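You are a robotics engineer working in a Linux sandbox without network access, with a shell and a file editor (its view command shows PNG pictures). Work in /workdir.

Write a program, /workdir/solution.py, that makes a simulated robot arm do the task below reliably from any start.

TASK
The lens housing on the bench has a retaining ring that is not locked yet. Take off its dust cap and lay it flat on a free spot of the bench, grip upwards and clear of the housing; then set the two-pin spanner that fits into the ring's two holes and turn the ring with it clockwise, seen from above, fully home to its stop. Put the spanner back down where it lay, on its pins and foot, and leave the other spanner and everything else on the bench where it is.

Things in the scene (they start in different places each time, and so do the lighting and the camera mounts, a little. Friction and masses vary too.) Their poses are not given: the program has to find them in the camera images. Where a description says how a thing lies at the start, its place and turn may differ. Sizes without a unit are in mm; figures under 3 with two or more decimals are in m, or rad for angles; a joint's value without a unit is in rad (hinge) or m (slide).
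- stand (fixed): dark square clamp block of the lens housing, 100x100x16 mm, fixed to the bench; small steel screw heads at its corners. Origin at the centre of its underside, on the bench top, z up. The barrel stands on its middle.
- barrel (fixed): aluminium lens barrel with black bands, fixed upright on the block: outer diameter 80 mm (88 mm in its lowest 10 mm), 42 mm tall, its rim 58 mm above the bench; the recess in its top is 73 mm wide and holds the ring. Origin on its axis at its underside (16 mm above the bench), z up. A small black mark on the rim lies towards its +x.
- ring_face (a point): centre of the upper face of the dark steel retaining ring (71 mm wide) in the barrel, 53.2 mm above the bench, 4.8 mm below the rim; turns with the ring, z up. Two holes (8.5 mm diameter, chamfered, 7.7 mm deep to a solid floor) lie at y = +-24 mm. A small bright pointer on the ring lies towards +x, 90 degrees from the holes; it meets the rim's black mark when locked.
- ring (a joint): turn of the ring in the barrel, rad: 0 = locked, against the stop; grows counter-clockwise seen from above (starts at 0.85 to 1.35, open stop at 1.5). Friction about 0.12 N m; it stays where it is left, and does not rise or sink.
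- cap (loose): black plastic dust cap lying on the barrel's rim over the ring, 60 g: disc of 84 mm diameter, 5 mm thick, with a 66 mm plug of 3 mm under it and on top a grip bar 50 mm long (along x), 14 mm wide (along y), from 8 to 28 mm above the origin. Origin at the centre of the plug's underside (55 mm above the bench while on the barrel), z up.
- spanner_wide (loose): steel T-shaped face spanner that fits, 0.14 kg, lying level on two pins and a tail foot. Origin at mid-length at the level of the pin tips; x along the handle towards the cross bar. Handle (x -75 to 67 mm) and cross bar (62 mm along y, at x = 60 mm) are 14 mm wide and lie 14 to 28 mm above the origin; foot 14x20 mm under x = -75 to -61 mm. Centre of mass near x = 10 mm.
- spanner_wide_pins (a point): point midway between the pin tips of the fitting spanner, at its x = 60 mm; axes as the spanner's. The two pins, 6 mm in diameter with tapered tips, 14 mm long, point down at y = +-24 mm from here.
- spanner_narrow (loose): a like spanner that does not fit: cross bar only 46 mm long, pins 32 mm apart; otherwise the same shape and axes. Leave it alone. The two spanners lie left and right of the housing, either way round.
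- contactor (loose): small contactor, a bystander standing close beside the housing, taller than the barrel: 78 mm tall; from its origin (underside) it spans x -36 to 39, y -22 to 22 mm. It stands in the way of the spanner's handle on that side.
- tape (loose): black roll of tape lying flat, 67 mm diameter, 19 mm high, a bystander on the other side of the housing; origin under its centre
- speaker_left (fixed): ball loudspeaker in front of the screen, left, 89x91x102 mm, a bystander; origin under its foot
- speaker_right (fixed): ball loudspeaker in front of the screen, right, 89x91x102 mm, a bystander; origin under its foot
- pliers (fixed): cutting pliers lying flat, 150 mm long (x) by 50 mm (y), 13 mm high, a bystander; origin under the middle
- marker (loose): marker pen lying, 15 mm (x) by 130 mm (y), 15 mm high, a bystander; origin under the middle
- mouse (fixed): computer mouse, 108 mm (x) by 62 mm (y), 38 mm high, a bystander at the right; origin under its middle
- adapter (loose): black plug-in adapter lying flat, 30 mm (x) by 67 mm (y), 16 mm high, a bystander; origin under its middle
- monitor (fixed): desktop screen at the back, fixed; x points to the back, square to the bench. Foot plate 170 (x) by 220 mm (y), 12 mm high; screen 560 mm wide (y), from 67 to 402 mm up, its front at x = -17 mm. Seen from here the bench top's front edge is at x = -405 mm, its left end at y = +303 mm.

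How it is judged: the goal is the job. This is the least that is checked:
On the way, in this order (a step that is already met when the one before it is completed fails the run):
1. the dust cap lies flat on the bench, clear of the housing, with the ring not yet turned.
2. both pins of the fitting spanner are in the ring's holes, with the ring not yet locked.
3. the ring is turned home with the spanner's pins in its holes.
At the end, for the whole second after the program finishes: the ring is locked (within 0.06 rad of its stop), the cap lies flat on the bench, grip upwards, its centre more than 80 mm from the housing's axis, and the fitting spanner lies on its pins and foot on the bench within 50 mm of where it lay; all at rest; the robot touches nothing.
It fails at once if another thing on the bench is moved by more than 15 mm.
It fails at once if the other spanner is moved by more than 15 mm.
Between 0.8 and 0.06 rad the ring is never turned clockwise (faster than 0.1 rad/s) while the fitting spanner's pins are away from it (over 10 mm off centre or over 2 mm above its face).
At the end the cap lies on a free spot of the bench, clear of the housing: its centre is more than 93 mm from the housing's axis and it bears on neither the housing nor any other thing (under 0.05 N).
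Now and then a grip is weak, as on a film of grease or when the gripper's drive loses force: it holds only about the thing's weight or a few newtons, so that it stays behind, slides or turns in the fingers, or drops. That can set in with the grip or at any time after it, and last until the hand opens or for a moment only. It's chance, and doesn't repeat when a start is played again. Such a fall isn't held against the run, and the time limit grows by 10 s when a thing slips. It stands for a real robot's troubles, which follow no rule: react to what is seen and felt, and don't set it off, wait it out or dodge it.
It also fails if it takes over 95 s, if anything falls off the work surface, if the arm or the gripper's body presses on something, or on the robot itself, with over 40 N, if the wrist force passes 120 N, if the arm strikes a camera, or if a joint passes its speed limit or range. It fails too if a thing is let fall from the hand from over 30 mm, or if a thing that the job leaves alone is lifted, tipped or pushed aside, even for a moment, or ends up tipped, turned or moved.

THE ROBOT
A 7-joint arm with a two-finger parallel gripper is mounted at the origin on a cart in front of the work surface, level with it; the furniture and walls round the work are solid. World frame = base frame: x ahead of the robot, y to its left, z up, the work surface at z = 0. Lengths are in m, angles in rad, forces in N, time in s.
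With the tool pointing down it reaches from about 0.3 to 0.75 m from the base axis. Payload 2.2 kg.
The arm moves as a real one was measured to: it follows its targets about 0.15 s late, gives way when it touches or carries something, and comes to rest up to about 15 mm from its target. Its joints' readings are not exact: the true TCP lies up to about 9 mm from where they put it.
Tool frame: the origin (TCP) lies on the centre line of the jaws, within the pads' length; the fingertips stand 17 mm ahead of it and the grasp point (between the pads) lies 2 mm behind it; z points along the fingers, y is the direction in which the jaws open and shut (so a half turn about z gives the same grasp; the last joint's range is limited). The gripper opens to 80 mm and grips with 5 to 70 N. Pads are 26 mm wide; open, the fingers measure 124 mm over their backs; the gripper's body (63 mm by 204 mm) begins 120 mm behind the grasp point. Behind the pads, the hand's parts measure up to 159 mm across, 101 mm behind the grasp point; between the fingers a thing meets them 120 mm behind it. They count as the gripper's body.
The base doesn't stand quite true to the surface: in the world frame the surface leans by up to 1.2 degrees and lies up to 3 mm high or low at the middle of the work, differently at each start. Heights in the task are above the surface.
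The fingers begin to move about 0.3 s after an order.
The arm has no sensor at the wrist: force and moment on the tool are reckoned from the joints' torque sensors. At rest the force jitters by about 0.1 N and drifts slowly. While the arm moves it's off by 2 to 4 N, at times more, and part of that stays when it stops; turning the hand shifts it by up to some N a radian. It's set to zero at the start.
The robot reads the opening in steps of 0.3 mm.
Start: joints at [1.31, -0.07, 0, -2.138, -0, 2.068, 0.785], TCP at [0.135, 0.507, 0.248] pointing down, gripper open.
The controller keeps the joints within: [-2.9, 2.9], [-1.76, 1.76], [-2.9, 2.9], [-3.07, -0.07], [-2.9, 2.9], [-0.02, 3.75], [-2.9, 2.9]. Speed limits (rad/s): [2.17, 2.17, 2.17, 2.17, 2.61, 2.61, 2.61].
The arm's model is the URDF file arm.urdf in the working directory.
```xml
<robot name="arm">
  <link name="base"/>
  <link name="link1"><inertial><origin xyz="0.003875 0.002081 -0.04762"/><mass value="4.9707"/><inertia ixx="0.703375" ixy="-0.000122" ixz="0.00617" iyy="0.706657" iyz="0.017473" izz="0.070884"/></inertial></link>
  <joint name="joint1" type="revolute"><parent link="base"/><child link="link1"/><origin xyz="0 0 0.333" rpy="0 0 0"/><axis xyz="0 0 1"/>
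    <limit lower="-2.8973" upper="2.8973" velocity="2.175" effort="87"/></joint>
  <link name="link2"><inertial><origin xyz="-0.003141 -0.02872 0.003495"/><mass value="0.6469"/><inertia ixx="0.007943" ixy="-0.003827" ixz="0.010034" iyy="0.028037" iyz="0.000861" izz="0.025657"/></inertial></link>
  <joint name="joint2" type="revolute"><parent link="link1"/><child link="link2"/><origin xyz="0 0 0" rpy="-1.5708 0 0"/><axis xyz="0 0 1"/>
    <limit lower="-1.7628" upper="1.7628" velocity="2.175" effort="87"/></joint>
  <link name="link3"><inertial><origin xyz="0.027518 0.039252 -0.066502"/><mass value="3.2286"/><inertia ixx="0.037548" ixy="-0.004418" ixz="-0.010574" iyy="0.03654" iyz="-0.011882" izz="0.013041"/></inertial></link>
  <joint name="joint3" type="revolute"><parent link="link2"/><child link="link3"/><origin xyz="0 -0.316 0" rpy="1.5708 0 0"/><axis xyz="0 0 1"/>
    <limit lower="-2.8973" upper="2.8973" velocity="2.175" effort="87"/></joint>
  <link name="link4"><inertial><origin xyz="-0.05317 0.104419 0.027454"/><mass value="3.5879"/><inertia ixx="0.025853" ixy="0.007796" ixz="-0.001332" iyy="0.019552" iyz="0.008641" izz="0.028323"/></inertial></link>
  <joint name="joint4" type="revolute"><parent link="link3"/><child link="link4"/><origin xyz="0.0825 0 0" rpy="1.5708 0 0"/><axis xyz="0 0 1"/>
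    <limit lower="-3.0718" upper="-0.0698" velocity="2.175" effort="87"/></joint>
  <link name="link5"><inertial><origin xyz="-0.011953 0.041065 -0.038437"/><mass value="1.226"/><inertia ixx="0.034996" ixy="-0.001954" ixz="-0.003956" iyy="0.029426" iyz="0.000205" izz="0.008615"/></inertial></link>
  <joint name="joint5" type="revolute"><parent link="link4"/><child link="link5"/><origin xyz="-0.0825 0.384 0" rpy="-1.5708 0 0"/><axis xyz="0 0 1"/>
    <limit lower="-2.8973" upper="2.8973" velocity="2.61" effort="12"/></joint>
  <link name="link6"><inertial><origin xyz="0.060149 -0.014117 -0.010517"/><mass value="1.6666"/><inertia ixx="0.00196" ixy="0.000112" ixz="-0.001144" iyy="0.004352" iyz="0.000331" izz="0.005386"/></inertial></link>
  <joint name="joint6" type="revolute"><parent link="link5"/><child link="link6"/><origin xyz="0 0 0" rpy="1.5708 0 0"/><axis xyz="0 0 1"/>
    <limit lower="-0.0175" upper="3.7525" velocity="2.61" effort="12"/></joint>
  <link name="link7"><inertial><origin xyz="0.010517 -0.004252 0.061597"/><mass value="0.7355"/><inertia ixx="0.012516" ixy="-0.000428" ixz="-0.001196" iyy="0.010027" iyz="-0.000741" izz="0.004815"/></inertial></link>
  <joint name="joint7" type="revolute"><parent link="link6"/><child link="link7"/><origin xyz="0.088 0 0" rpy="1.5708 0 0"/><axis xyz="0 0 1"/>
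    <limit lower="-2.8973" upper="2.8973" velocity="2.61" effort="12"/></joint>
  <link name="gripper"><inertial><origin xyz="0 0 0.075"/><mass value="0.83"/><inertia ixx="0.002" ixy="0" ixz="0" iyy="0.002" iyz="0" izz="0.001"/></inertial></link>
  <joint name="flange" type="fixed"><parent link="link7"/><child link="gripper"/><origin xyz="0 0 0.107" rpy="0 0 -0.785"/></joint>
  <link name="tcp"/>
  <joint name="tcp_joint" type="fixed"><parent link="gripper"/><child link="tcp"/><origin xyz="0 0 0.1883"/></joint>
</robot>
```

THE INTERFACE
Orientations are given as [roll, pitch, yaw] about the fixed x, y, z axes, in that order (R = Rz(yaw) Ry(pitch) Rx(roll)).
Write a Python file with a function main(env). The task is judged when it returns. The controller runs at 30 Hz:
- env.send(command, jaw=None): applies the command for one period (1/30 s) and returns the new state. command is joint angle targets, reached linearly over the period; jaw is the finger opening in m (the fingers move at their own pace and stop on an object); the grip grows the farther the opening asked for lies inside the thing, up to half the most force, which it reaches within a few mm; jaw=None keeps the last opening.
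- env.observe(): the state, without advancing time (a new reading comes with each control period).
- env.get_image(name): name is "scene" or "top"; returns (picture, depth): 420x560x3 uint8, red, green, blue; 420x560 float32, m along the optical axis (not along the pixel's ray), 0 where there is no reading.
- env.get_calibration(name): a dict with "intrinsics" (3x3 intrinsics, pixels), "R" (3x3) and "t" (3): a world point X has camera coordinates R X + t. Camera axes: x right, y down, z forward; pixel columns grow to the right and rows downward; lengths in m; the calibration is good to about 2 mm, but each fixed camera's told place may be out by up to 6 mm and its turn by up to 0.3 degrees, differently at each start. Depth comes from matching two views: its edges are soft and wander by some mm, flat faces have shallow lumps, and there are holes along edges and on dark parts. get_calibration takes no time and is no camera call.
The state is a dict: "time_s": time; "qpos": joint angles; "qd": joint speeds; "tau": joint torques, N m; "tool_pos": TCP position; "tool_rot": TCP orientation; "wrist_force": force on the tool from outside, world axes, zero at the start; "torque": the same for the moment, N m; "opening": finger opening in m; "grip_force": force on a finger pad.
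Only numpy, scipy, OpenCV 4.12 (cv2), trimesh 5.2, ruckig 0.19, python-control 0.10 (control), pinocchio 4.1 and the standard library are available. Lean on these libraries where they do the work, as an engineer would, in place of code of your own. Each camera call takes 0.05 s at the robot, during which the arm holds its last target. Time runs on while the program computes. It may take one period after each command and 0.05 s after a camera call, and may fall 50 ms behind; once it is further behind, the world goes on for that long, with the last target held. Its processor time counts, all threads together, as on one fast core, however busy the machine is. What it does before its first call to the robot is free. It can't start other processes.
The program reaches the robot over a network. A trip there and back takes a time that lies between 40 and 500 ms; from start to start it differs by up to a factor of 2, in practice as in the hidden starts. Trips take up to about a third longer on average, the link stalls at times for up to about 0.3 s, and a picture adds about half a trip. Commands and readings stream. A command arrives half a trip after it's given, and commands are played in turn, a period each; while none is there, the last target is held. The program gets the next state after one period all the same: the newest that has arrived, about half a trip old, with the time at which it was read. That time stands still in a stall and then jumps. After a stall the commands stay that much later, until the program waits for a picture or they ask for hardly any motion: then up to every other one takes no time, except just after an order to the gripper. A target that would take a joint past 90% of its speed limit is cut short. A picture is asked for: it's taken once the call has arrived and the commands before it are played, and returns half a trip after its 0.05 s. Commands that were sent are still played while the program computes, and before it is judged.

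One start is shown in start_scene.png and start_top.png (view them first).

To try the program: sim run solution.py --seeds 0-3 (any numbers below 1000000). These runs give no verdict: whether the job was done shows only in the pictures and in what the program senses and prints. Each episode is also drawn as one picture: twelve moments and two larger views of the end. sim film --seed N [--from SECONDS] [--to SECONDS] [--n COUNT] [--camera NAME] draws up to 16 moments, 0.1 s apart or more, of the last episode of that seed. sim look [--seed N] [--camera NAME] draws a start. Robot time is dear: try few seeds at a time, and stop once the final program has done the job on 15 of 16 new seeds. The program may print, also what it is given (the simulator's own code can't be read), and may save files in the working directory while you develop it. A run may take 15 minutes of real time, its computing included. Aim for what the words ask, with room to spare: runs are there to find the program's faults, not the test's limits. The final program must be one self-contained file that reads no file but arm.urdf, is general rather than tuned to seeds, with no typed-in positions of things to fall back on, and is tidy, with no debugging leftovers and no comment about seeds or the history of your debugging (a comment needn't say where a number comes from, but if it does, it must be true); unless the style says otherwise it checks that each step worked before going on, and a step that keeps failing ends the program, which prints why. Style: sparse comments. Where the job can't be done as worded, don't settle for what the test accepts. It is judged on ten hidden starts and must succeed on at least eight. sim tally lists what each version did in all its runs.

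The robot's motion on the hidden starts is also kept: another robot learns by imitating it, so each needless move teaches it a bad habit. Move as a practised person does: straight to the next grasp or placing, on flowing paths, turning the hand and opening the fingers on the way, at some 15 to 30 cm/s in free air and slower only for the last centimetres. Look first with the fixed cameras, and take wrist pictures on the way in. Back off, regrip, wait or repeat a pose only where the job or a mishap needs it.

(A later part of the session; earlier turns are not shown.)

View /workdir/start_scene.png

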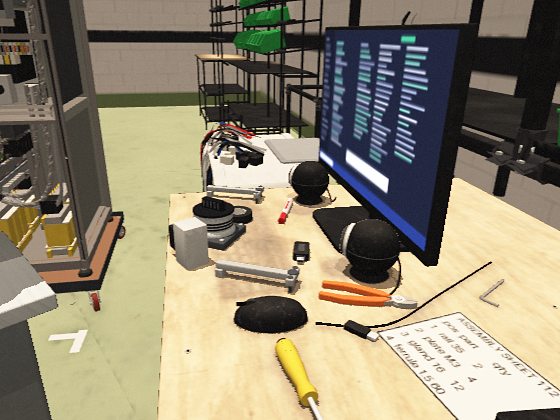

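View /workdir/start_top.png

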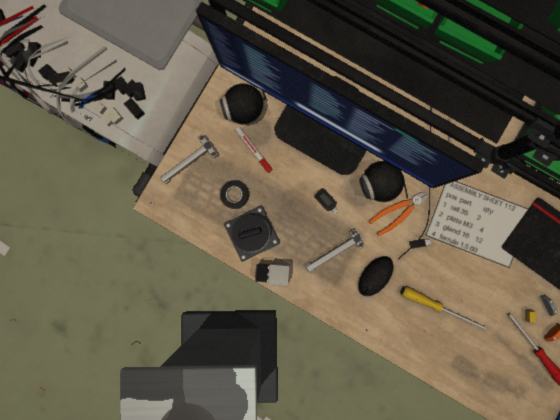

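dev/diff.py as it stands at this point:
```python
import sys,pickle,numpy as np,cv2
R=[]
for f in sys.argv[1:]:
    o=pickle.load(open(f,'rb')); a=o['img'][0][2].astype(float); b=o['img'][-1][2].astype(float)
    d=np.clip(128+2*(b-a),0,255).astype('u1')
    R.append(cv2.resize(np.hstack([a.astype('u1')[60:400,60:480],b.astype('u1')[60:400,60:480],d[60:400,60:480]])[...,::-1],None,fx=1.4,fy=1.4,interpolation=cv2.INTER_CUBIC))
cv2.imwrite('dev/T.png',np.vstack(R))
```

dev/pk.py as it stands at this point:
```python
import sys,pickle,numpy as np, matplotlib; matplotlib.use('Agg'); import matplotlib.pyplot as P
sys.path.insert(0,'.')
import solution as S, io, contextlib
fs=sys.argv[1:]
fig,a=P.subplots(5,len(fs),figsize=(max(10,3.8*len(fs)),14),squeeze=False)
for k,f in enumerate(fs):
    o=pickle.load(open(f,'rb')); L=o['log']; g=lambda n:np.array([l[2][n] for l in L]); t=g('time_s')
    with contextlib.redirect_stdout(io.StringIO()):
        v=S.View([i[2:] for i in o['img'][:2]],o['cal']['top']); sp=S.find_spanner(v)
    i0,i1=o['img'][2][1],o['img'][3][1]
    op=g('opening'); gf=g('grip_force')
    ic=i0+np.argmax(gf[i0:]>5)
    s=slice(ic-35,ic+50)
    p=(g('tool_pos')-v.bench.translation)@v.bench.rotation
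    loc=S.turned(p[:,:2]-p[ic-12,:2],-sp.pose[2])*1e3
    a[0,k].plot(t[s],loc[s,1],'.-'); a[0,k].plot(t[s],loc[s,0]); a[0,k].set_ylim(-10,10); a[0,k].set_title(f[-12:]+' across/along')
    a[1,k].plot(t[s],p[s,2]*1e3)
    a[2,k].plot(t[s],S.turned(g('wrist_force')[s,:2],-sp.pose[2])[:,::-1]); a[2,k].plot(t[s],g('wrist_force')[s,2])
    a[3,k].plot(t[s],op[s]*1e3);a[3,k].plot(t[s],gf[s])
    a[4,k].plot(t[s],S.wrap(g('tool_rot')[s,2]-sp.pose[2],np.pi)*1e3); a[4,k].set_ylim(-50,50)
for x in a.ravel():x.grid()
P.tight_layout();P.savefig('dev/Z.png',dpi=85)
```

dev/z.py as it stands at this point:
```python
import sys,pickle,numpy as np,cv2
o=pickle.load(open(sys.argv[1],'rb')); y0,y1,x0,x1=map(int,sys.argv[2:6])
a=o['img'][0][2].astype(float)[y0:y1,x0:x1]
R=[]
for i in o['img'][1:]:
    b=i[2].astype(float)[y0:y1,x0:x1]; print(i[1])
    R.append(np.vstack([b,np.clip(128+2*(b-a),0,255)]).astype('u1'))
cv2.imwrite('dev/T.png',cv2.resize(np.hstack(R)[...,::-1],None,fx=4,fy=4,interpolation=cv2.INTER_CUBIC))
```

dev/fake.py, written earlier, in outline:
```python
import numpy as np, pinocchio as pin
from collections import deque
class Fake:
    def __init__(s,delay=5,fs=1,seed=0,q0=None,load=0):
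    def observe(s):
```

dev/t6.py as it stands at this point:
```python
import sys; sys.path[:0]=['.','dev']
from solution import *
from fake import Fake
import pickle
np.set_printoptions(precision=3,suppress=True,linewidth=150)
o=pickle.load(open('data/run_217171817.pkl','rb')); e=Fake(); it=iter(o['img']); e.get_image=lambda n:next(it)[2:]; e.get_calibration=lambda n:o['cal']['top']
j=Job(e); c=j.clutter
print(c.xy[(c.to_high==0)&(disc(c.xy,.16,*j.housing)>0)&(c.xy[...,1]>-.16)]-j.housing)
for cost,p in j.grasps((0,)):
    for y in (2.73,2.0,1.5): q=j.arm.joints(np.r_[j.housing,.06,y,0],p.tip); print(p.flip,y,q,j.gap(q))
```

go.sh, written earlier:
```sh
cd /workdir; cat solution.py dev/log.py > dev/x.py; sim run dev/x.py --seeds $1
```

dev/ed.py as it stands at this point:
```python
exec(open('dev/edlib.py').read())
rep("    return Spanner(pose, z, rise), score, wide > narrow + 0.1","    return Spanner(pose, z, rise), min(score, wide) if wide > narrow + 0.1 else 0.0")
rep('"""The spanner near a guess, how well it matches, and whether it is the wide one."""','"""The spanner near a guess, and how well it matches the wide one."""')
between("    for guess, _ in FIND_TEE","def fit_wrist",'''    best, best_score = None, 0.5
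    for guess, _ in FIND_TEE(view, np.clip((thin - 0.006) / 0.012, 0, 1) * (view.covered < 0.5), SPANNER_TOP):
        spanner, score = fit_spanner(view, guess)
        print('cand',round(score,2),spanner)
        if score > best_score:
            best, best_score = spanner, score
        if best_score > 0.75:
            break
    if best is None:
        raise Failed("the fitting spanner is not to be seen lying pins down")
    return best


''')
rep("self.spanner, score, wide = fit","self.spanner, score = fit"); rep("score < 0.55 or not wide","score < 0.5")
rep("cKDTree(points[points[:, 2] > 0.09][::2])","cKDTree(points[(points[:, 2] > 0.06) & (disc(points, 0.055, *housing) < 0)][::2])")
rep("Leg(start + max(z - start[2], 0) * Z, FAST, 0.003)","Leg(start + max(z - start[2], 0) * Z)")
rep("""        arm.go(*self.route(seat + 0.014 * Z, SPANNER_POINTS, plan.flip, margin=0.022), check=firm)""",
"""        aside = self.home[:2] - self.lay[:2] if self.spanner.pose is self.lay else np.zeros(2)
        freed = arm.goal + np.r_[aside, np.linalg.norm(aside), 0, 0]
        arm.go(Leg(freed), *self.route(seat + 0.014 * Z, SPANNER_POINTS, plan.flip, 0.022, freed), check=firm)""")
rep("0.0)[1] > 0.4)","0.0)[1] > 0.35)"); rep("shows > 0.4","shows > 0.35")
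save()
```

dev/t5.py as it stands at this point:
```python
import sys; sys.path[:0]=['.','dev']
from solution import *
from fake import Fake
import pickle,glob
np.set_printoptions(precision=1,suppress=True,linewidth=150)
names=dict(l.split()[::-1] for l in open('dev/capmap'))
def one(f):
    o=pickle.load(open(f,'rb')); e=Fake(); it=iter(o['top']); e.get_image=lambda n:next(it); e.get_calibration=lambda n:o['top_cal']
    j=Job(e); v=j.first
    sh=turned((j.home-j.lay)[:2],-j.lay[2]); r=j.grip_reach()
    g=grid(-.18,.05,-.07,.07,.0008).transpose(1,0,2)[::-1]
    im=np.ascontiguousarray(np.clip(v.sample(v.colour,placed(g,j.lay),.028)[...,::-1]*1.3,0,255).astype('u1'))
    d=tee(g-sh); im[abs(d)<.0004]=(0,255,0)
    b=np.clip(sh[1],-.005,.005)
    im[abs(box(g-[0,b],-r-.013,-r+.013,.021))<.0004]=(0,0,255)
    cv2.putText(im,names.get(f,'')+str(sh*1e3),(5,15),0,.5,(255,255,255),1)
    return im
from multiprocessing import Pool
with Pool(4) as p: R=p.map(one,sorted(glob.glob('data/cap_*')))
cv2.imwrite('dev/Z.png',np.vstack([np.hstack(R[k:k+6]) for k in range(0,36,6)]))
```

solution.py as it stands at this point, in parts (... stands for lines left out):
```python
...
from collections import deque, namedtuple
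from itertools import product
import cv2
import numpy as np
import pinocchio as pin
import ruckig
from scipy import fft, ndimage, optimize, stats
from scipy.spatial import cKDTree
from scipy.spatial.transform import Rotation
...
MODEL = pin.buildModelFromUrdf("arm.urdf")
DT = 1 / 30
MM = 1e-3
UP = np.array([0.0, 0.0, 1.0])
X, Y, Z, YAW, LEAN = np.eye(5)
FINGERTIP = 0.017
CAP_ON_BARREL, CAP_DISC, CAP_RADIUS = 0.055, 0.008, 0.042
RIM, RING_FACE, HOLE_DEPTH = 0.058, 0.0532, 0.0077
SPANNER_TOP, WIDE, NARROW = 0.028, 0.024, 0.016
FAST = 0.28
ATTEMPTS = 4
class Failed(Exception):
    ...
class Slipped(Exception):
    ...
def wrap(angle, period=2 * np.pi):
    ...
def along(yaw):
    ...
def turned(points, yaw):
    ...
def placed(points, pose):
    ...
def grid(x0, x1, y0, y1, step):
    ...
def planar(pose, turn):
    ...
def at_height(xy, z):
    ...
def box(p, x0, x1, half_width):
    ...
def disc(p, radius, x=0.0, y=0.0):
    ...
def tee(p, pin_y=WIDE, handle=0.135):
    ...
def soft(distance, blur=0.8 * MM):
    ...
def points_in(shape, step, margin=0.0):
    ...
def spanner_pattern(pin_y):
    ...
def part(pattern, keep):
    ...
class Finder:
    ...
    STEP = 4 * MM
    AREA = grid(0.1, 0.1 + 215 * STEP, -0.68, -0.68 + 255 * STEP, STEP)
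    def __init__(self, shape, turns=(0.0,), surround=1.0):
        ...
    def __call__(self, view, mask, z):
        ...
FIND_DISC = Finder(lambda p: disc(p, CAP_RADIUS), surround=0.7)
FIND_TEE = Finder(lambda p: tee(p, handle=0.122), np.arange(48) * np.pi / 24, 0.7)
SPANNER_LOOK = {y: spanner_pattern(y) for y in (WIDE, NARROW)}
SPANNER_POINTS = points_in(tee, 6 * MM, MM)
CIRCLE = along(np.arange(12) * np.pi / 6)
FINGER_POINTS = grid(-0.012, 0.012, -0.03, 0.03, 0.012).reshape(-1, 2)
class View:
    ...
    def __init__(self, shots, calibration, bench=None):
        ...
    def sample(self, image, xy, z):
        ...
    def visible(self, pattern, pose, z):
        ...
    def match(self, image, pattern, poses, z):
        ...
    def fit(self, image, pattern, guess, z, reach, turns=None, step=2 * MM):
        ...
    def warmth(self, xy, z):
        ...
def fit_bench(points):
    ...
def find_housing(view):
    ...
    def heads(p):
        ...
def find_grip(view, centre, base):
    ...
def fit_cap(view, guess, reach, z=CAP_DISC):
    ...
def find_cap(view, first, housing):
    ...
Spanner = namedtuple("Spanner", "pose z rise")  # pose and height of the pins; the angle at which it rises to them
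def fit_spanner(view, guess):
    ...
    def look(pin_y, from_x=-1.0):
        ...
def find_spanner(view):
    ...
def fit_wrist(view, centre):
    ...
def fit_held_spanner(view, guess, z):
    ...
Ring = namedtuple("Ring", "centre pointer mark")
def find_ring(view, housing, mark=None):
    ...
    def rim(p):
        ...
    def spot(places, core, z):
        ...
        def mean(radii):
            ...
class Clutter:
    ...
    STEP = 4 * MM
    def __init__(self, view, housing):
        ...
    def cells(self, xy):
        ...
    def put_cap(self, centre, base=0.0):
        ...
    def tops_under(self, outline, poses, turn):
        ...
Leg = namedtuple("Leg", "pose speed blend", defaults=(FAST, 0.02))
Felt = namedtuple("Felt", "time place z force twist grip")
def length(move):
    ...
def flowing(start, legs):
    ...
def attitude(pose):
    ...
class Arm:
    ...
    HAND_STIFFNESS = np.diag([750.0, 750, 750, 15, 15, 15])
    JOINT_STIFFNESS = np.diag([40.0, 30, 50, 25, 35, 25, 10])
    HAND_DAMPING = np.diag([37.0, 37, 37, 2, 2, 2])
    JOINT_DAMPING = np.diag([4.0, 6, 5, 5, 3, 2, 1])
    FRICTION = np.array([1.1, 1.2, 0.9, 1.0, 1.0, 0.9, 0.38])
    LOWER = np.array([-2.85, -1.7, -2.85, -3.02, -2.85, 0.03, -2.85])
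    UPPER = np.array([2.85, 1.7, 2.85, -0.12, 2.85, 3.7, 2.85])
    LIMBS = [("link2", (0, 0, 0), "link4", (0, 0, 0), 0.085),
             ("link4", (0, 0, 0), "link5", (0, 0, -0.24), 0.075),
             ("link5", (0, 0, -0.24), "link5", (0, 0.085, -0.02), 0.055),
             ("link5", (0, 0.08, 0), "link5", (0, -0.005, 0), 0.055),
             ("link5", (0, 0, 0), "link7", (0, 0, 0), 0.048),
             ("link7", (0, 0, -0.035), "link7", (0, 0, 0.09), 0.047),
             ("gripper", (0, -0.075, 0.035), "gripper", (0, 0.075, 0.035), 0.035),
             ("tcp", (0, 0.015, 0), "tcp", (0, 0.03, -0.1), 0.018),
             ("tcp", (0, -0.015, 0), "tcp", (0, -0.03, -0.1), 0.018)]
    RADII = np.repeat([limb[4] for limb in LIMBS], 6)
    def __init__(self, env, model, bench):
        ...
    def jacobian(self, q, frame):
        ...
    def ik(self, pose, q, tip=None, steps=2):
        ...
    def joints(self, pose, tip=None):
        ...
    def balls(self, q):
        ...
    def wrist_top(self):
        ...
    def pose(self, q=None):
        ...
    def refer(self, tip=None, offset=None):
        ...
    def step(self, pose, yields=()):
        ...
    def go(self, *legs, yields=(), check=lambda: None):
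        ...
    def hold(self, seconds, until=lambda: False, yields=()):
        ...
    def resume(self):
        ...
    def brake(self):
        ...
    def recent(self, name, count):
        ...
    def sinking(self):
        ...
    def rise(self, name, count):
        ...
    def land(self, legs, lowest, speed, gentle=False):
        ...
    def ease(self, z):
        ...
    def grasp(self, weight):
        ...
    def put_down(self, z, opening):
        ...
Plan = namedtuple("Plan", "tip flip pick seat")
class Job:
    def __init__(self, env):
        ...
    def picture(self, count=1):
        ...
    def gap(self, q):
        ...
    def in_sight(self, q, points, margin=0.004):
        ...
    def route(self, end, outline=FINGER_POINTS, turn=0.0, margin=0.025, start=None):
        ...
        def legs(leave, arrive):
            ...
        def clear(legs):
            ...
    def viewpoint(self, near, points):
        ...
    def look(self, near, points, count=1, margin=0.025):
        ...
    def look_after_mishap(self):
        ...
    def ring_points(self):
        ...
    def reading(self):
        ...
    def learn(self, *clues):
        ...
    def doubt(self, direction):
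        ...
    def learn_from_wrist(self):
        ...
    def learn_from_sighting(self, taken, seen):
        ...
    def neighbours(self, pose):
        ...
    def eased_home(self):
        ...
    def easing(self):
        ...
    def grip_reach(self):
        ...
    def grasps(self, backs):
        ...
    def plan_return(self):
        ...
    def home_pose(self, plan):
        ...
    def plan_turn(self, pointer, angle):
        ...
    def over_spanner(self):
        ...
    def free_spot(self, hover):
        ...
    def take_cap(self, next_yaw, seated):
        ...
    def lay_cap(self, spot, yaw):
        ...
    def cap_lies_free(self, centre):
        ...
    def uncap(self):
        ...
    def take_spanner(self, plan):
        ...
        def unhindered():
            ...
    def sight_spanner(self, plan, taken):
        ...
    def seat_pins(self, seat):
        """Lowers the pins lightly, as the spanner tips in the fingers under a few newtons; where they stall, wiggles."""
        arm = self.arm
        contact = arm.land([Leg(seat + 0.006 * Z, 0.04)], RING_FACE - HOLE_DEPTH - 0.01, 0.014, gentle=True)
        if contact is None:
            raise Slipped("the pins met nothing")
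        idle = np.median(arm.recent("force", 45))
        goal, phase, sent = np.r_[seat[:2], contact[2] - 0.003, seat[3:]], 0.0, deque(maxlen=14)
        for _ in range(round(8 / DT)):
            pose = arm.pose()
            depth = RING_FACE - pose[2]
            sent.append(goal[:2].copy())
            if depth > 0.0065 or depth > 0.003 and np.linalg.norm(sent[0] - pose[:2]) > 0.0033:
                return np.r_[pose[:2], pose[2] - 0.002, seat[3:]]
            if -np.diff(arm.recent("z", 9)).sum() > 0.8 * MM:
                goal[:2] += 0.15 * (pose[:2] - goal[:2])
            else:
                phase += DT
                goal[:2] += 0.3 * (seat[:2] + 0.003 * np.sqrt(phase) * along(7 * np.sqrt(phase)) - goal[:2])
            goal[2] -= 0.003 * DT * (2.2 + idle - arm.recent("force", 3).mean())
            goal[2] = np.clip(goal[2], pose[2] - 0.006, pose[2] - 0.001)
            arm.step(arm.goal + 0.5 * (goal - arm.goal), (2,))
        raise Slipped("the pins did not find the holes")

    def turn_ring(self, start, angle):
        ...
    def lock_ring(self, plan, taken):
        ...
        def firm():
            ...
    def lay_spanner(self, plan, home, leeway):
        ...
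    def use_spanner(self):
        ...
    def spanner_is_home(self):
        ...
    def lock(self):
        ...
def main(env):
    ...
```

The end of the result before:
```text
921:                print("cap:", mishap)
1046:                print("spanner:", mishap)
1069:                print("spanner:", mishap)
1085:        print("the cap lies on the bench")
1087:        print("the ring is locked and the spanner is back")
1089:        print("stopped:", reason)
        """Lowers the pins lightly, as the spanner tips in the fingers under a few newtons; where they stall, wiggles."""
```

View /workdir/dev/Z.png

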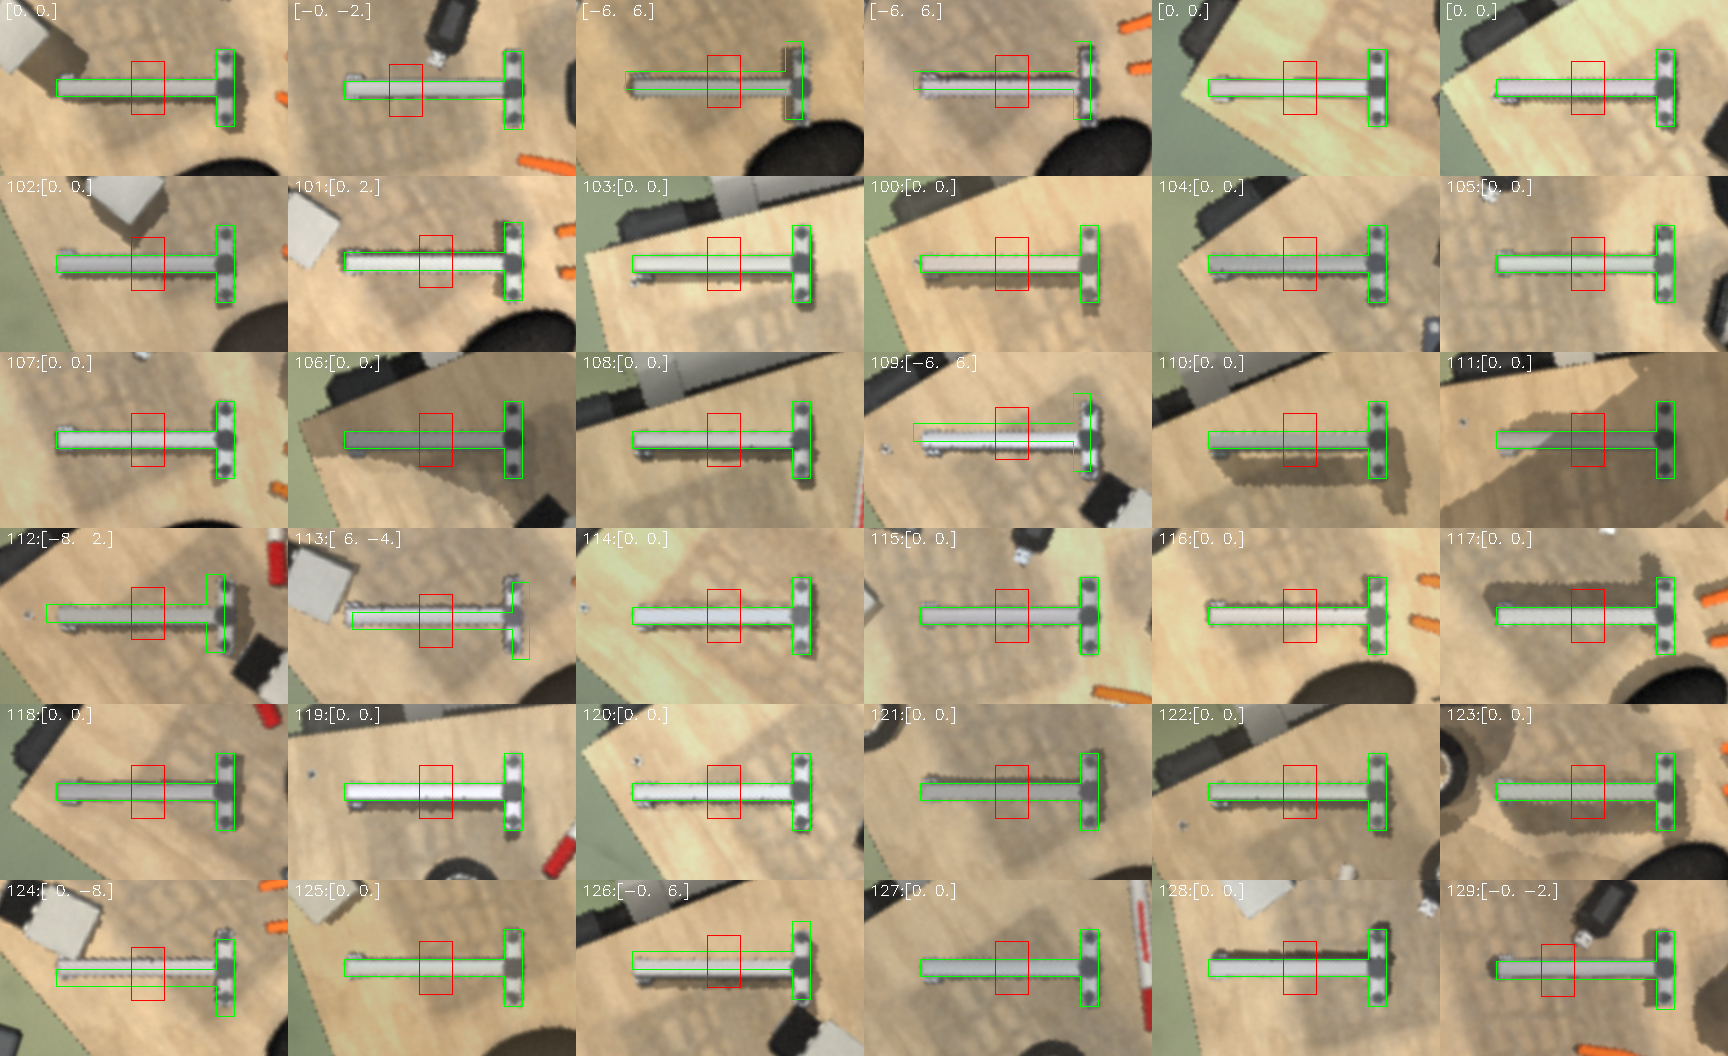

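```bash
cd /workdir && python3 - <<'E'
exec(open('dev/edlib.py').read())
rep('"""Lowers the pins lightly, as the spanner tips in the fingers under a few newtons; where they stall, wiggles."""','"""Lowers the pins lightly, as a few newtons tip the spanner in the fingers; where they stall, wiggles."""')
save()
E
mkdir -p data/old && mv data/run_* data/old/; sh dev/go.sh 102,113,124; python3 dev/diff.py data/run_*; python3 dev/pk.py data/run_*; sim tally | tail -2
```

View /workdir/dev/T.png

```text
seed 102: ran (31.15 s, 1.56 s of it while the program computed)
  peaks (forces smoothed over 0.04 s; joint_speed as a share of its limit): {'wrist_N': 15.43, 'joint_speed': 0.61}
  printed:
    the cap lies on the bench
    the ring is locked and the spanner is back
    data/run_219392731.pkl
seed 113: ran (29.59 s, 1.13 s of it while the program computed)
  peaks (forces smoothed over 0.04 s; joint_speed as a share of its limit): {'wrist_N': 13.96, 'joint_speed': 0.59}
  printed:
    the cap lies on the bench
    the ring is locked and the spanner is back
    data/run_219383365.pkl
seed 124: ran (28.27 s, 1.32 s of it while the program computed)
  peaks (forces smoothed over 0.04 s; joint_speed as a share of its limit): {'wrist_N': 11.54, 'joint_speed': 0.51}
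  printed:
    the cap lies on the bench
    the ring is locked and the spanner is back
    data/run_219377101.pkl
seed 102 drawn, picture: /workdir/pics/film_75_102.png
seed 113 drawn, picture: /workdir/pics/film_75_113.png
seed 124 drawn, picture: /workdir/pics/film_75_124.png
3 run
version 16, dev/x.py: 3 runs, on seeds 102,113,124; peak wrist force 15 N, highest fall 0 mm, largest shift of a thing to be left alone 7 mm
The program as it stands hasn't run.
```

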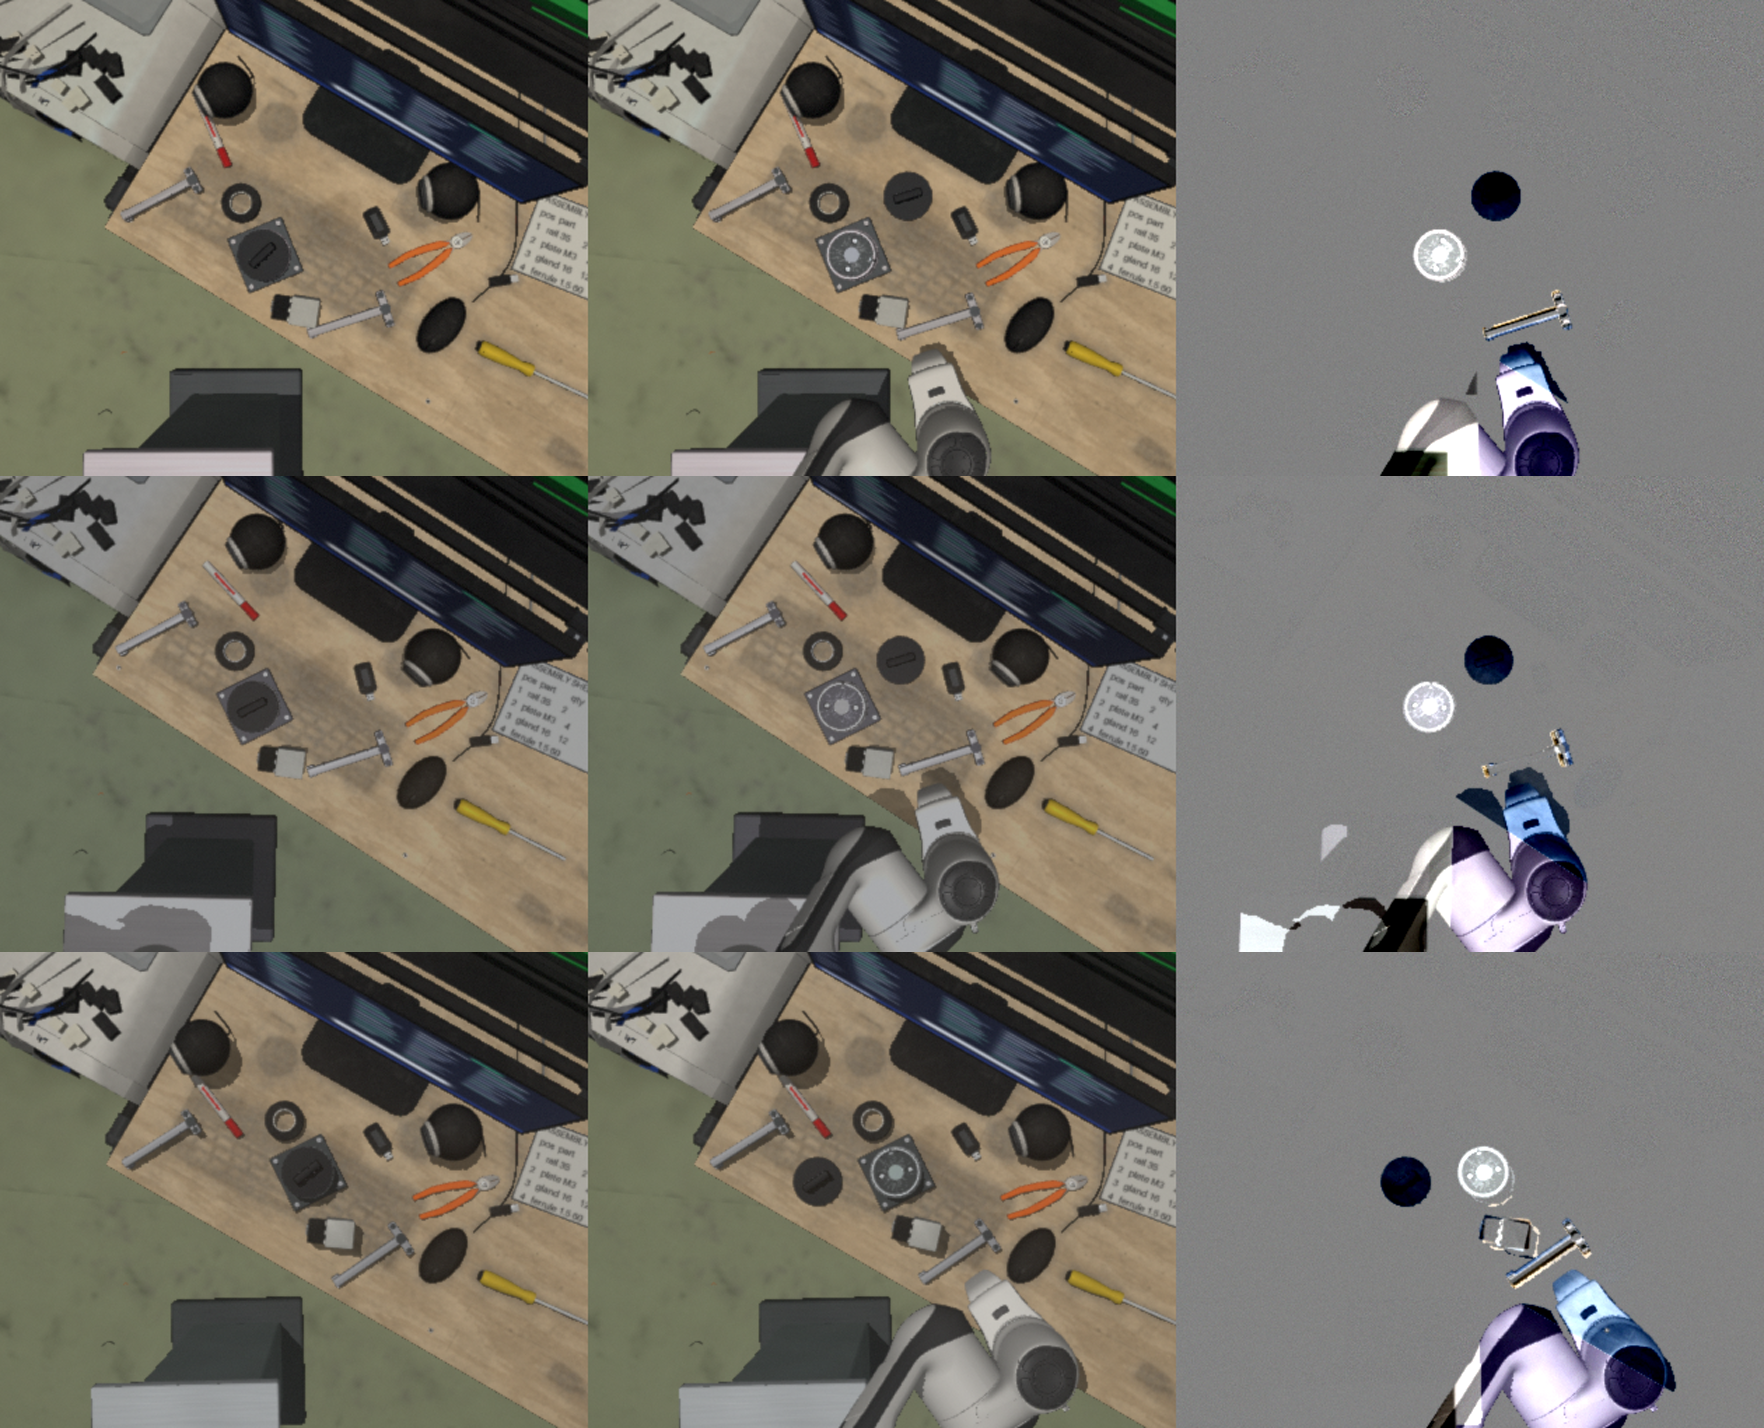

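```bash
cd /workdir && sim film --seed 102 --from 12.4 --to 15.7 --n 12 --camera scene; python3 dev/z.py data/run_219392731.pkl 220 320 260 375; python3 dev/pk.py data/run_219392731.pkl
```

View /workdir/pics/part_4_102.png

View /workdir/dev/T.png

View /workdir/dev/Z.png

```text
picture: /workdir/pics/part_4_102.png
0
321
476
796
```

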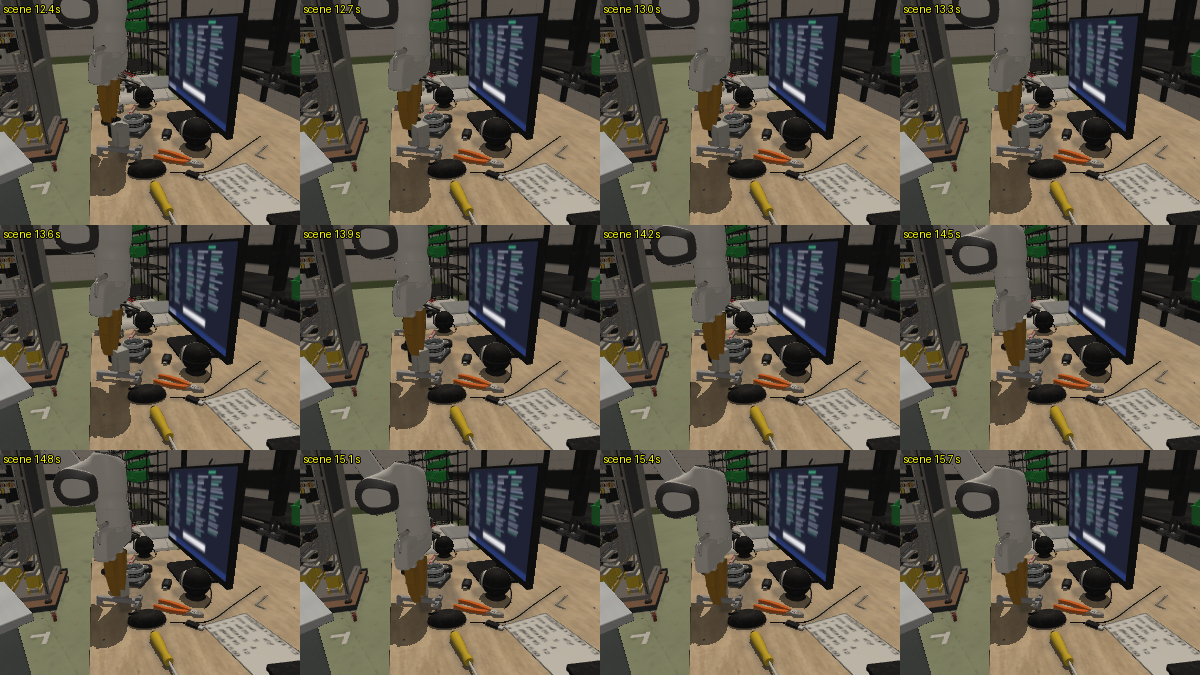

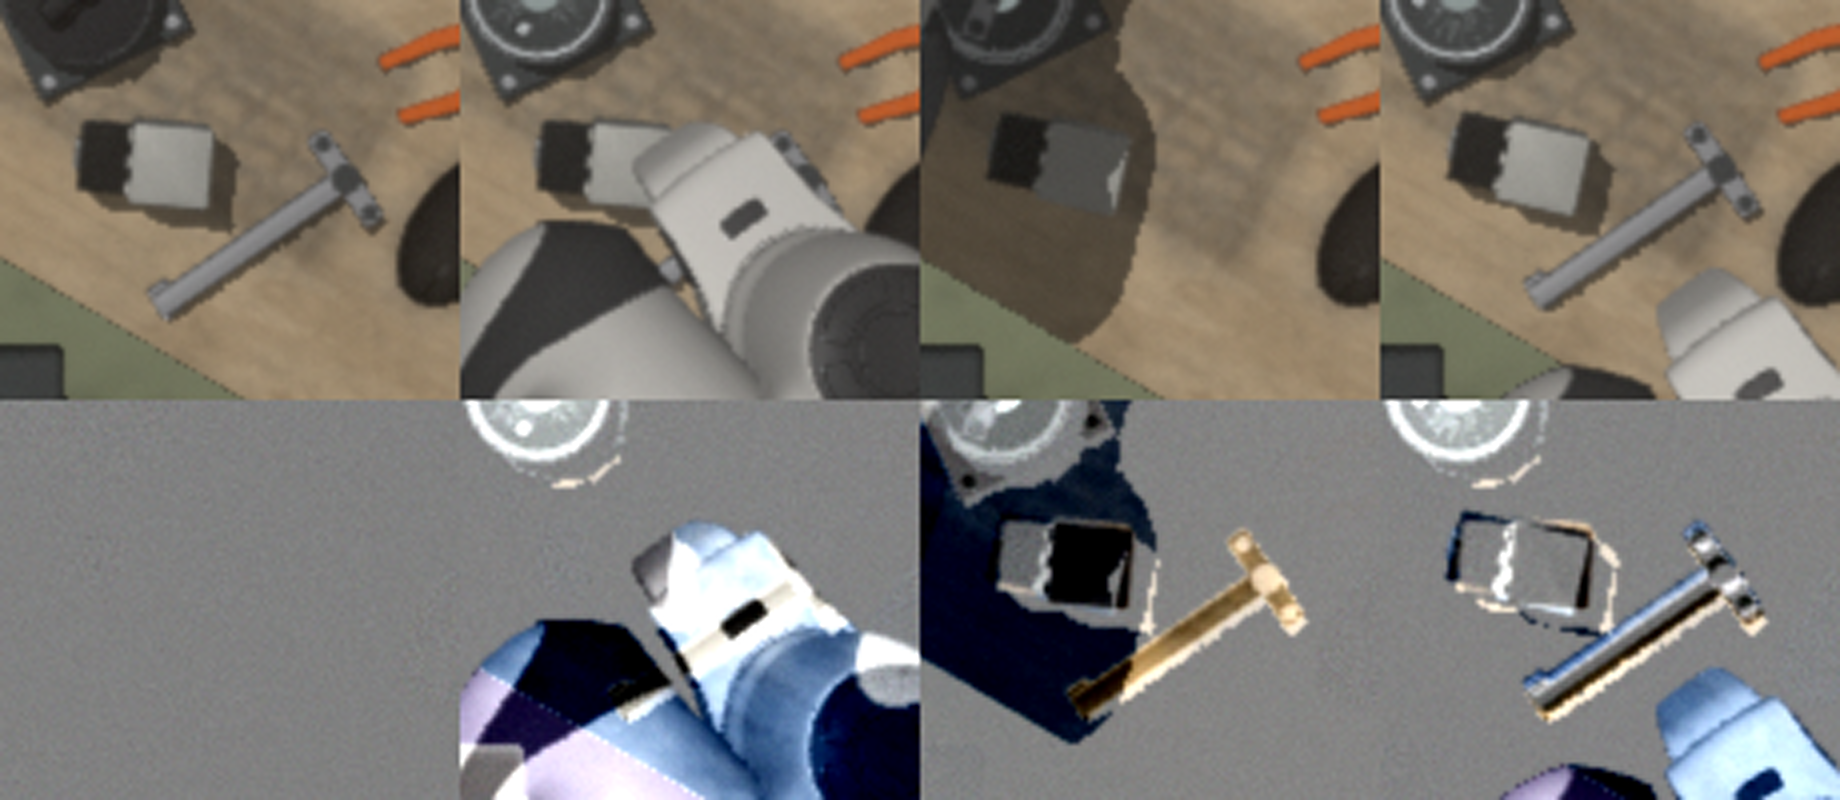

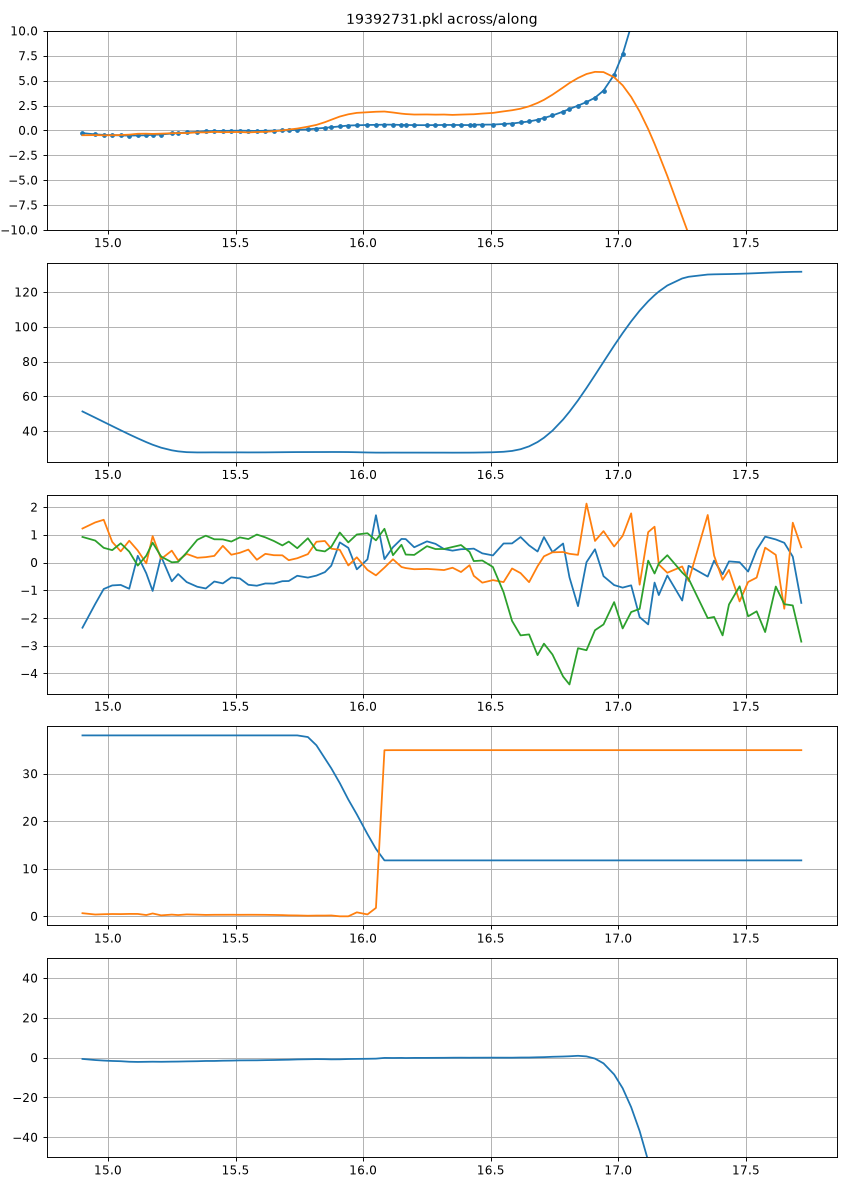

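```bash
cd /workdir && cat > dev/t6.py <<'E'
import sys; sys.path[:0]=['.','dev']
from solution import *
from fake import Fake
import pickle,glob,matplotlib; matplotlib.use('Agg'); import matplotlib.pyplot as P
names=dict(l.split() for l in open('dev/capmap'))
fig,a=P.subplots(3,3,figsize=(21,14))
for k,n in enumerate(('102:','124:','109:')):
    o=pickle.load(open(names[n],'rb')); e=Fake(); it=iter(o['top']); e.get_image=lambda n:next(it); e.get_calibration=lambda n:o['top_cal']
    j=Job(e); v=j.first
    p=v.points[v.valid]; h=v.height[v.valid]; l=turned(p[:,:2]-j.lay[:2],-j.lay[2]); m=(l[:,0]>-.2)&(l[:,0]<.08)&(abs(l[:,1])<.11)
    c=a[0,k].scatter(*(l[m].T*1e3),c=h[m]*1e3,s=25,cmap='turbo',vmin=0,vmax=90); a[0,k].set_aspect(1); a[0,k].grid()
    g=grid(-.2,.08,-.11,.11,.001).transpose(1,0,2)
    for r,z in((1,.06),(2,.0)):
        a[r,k].imshow(np.clip(v.sample(v.colour,placed(g,j.lay),z)*1.3,0,255).astype('u1'),origin='lower',extent=(-200,80,-110,110)); a[r,k].grid(alpha=.3)
    print(turned(v.eye[:2]-j.lay[:2],-j.lay[2]),v.eye[2])
P.colorbar(c); P.tight_layout(); P.savefig('dev/Z.png',dpi=85)
E
python3 dev/t6.py
```

View /workdir/dev/Z.png

View /workdir/pics/film_75_102.png

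```text
[-0.05181924  0.15392138] 1.3911954432588625
[-0.05999469  0.11386914] 1.3900241467467358
[ 0.08661369 -0.2089578 ] 1.3696762120300763
```

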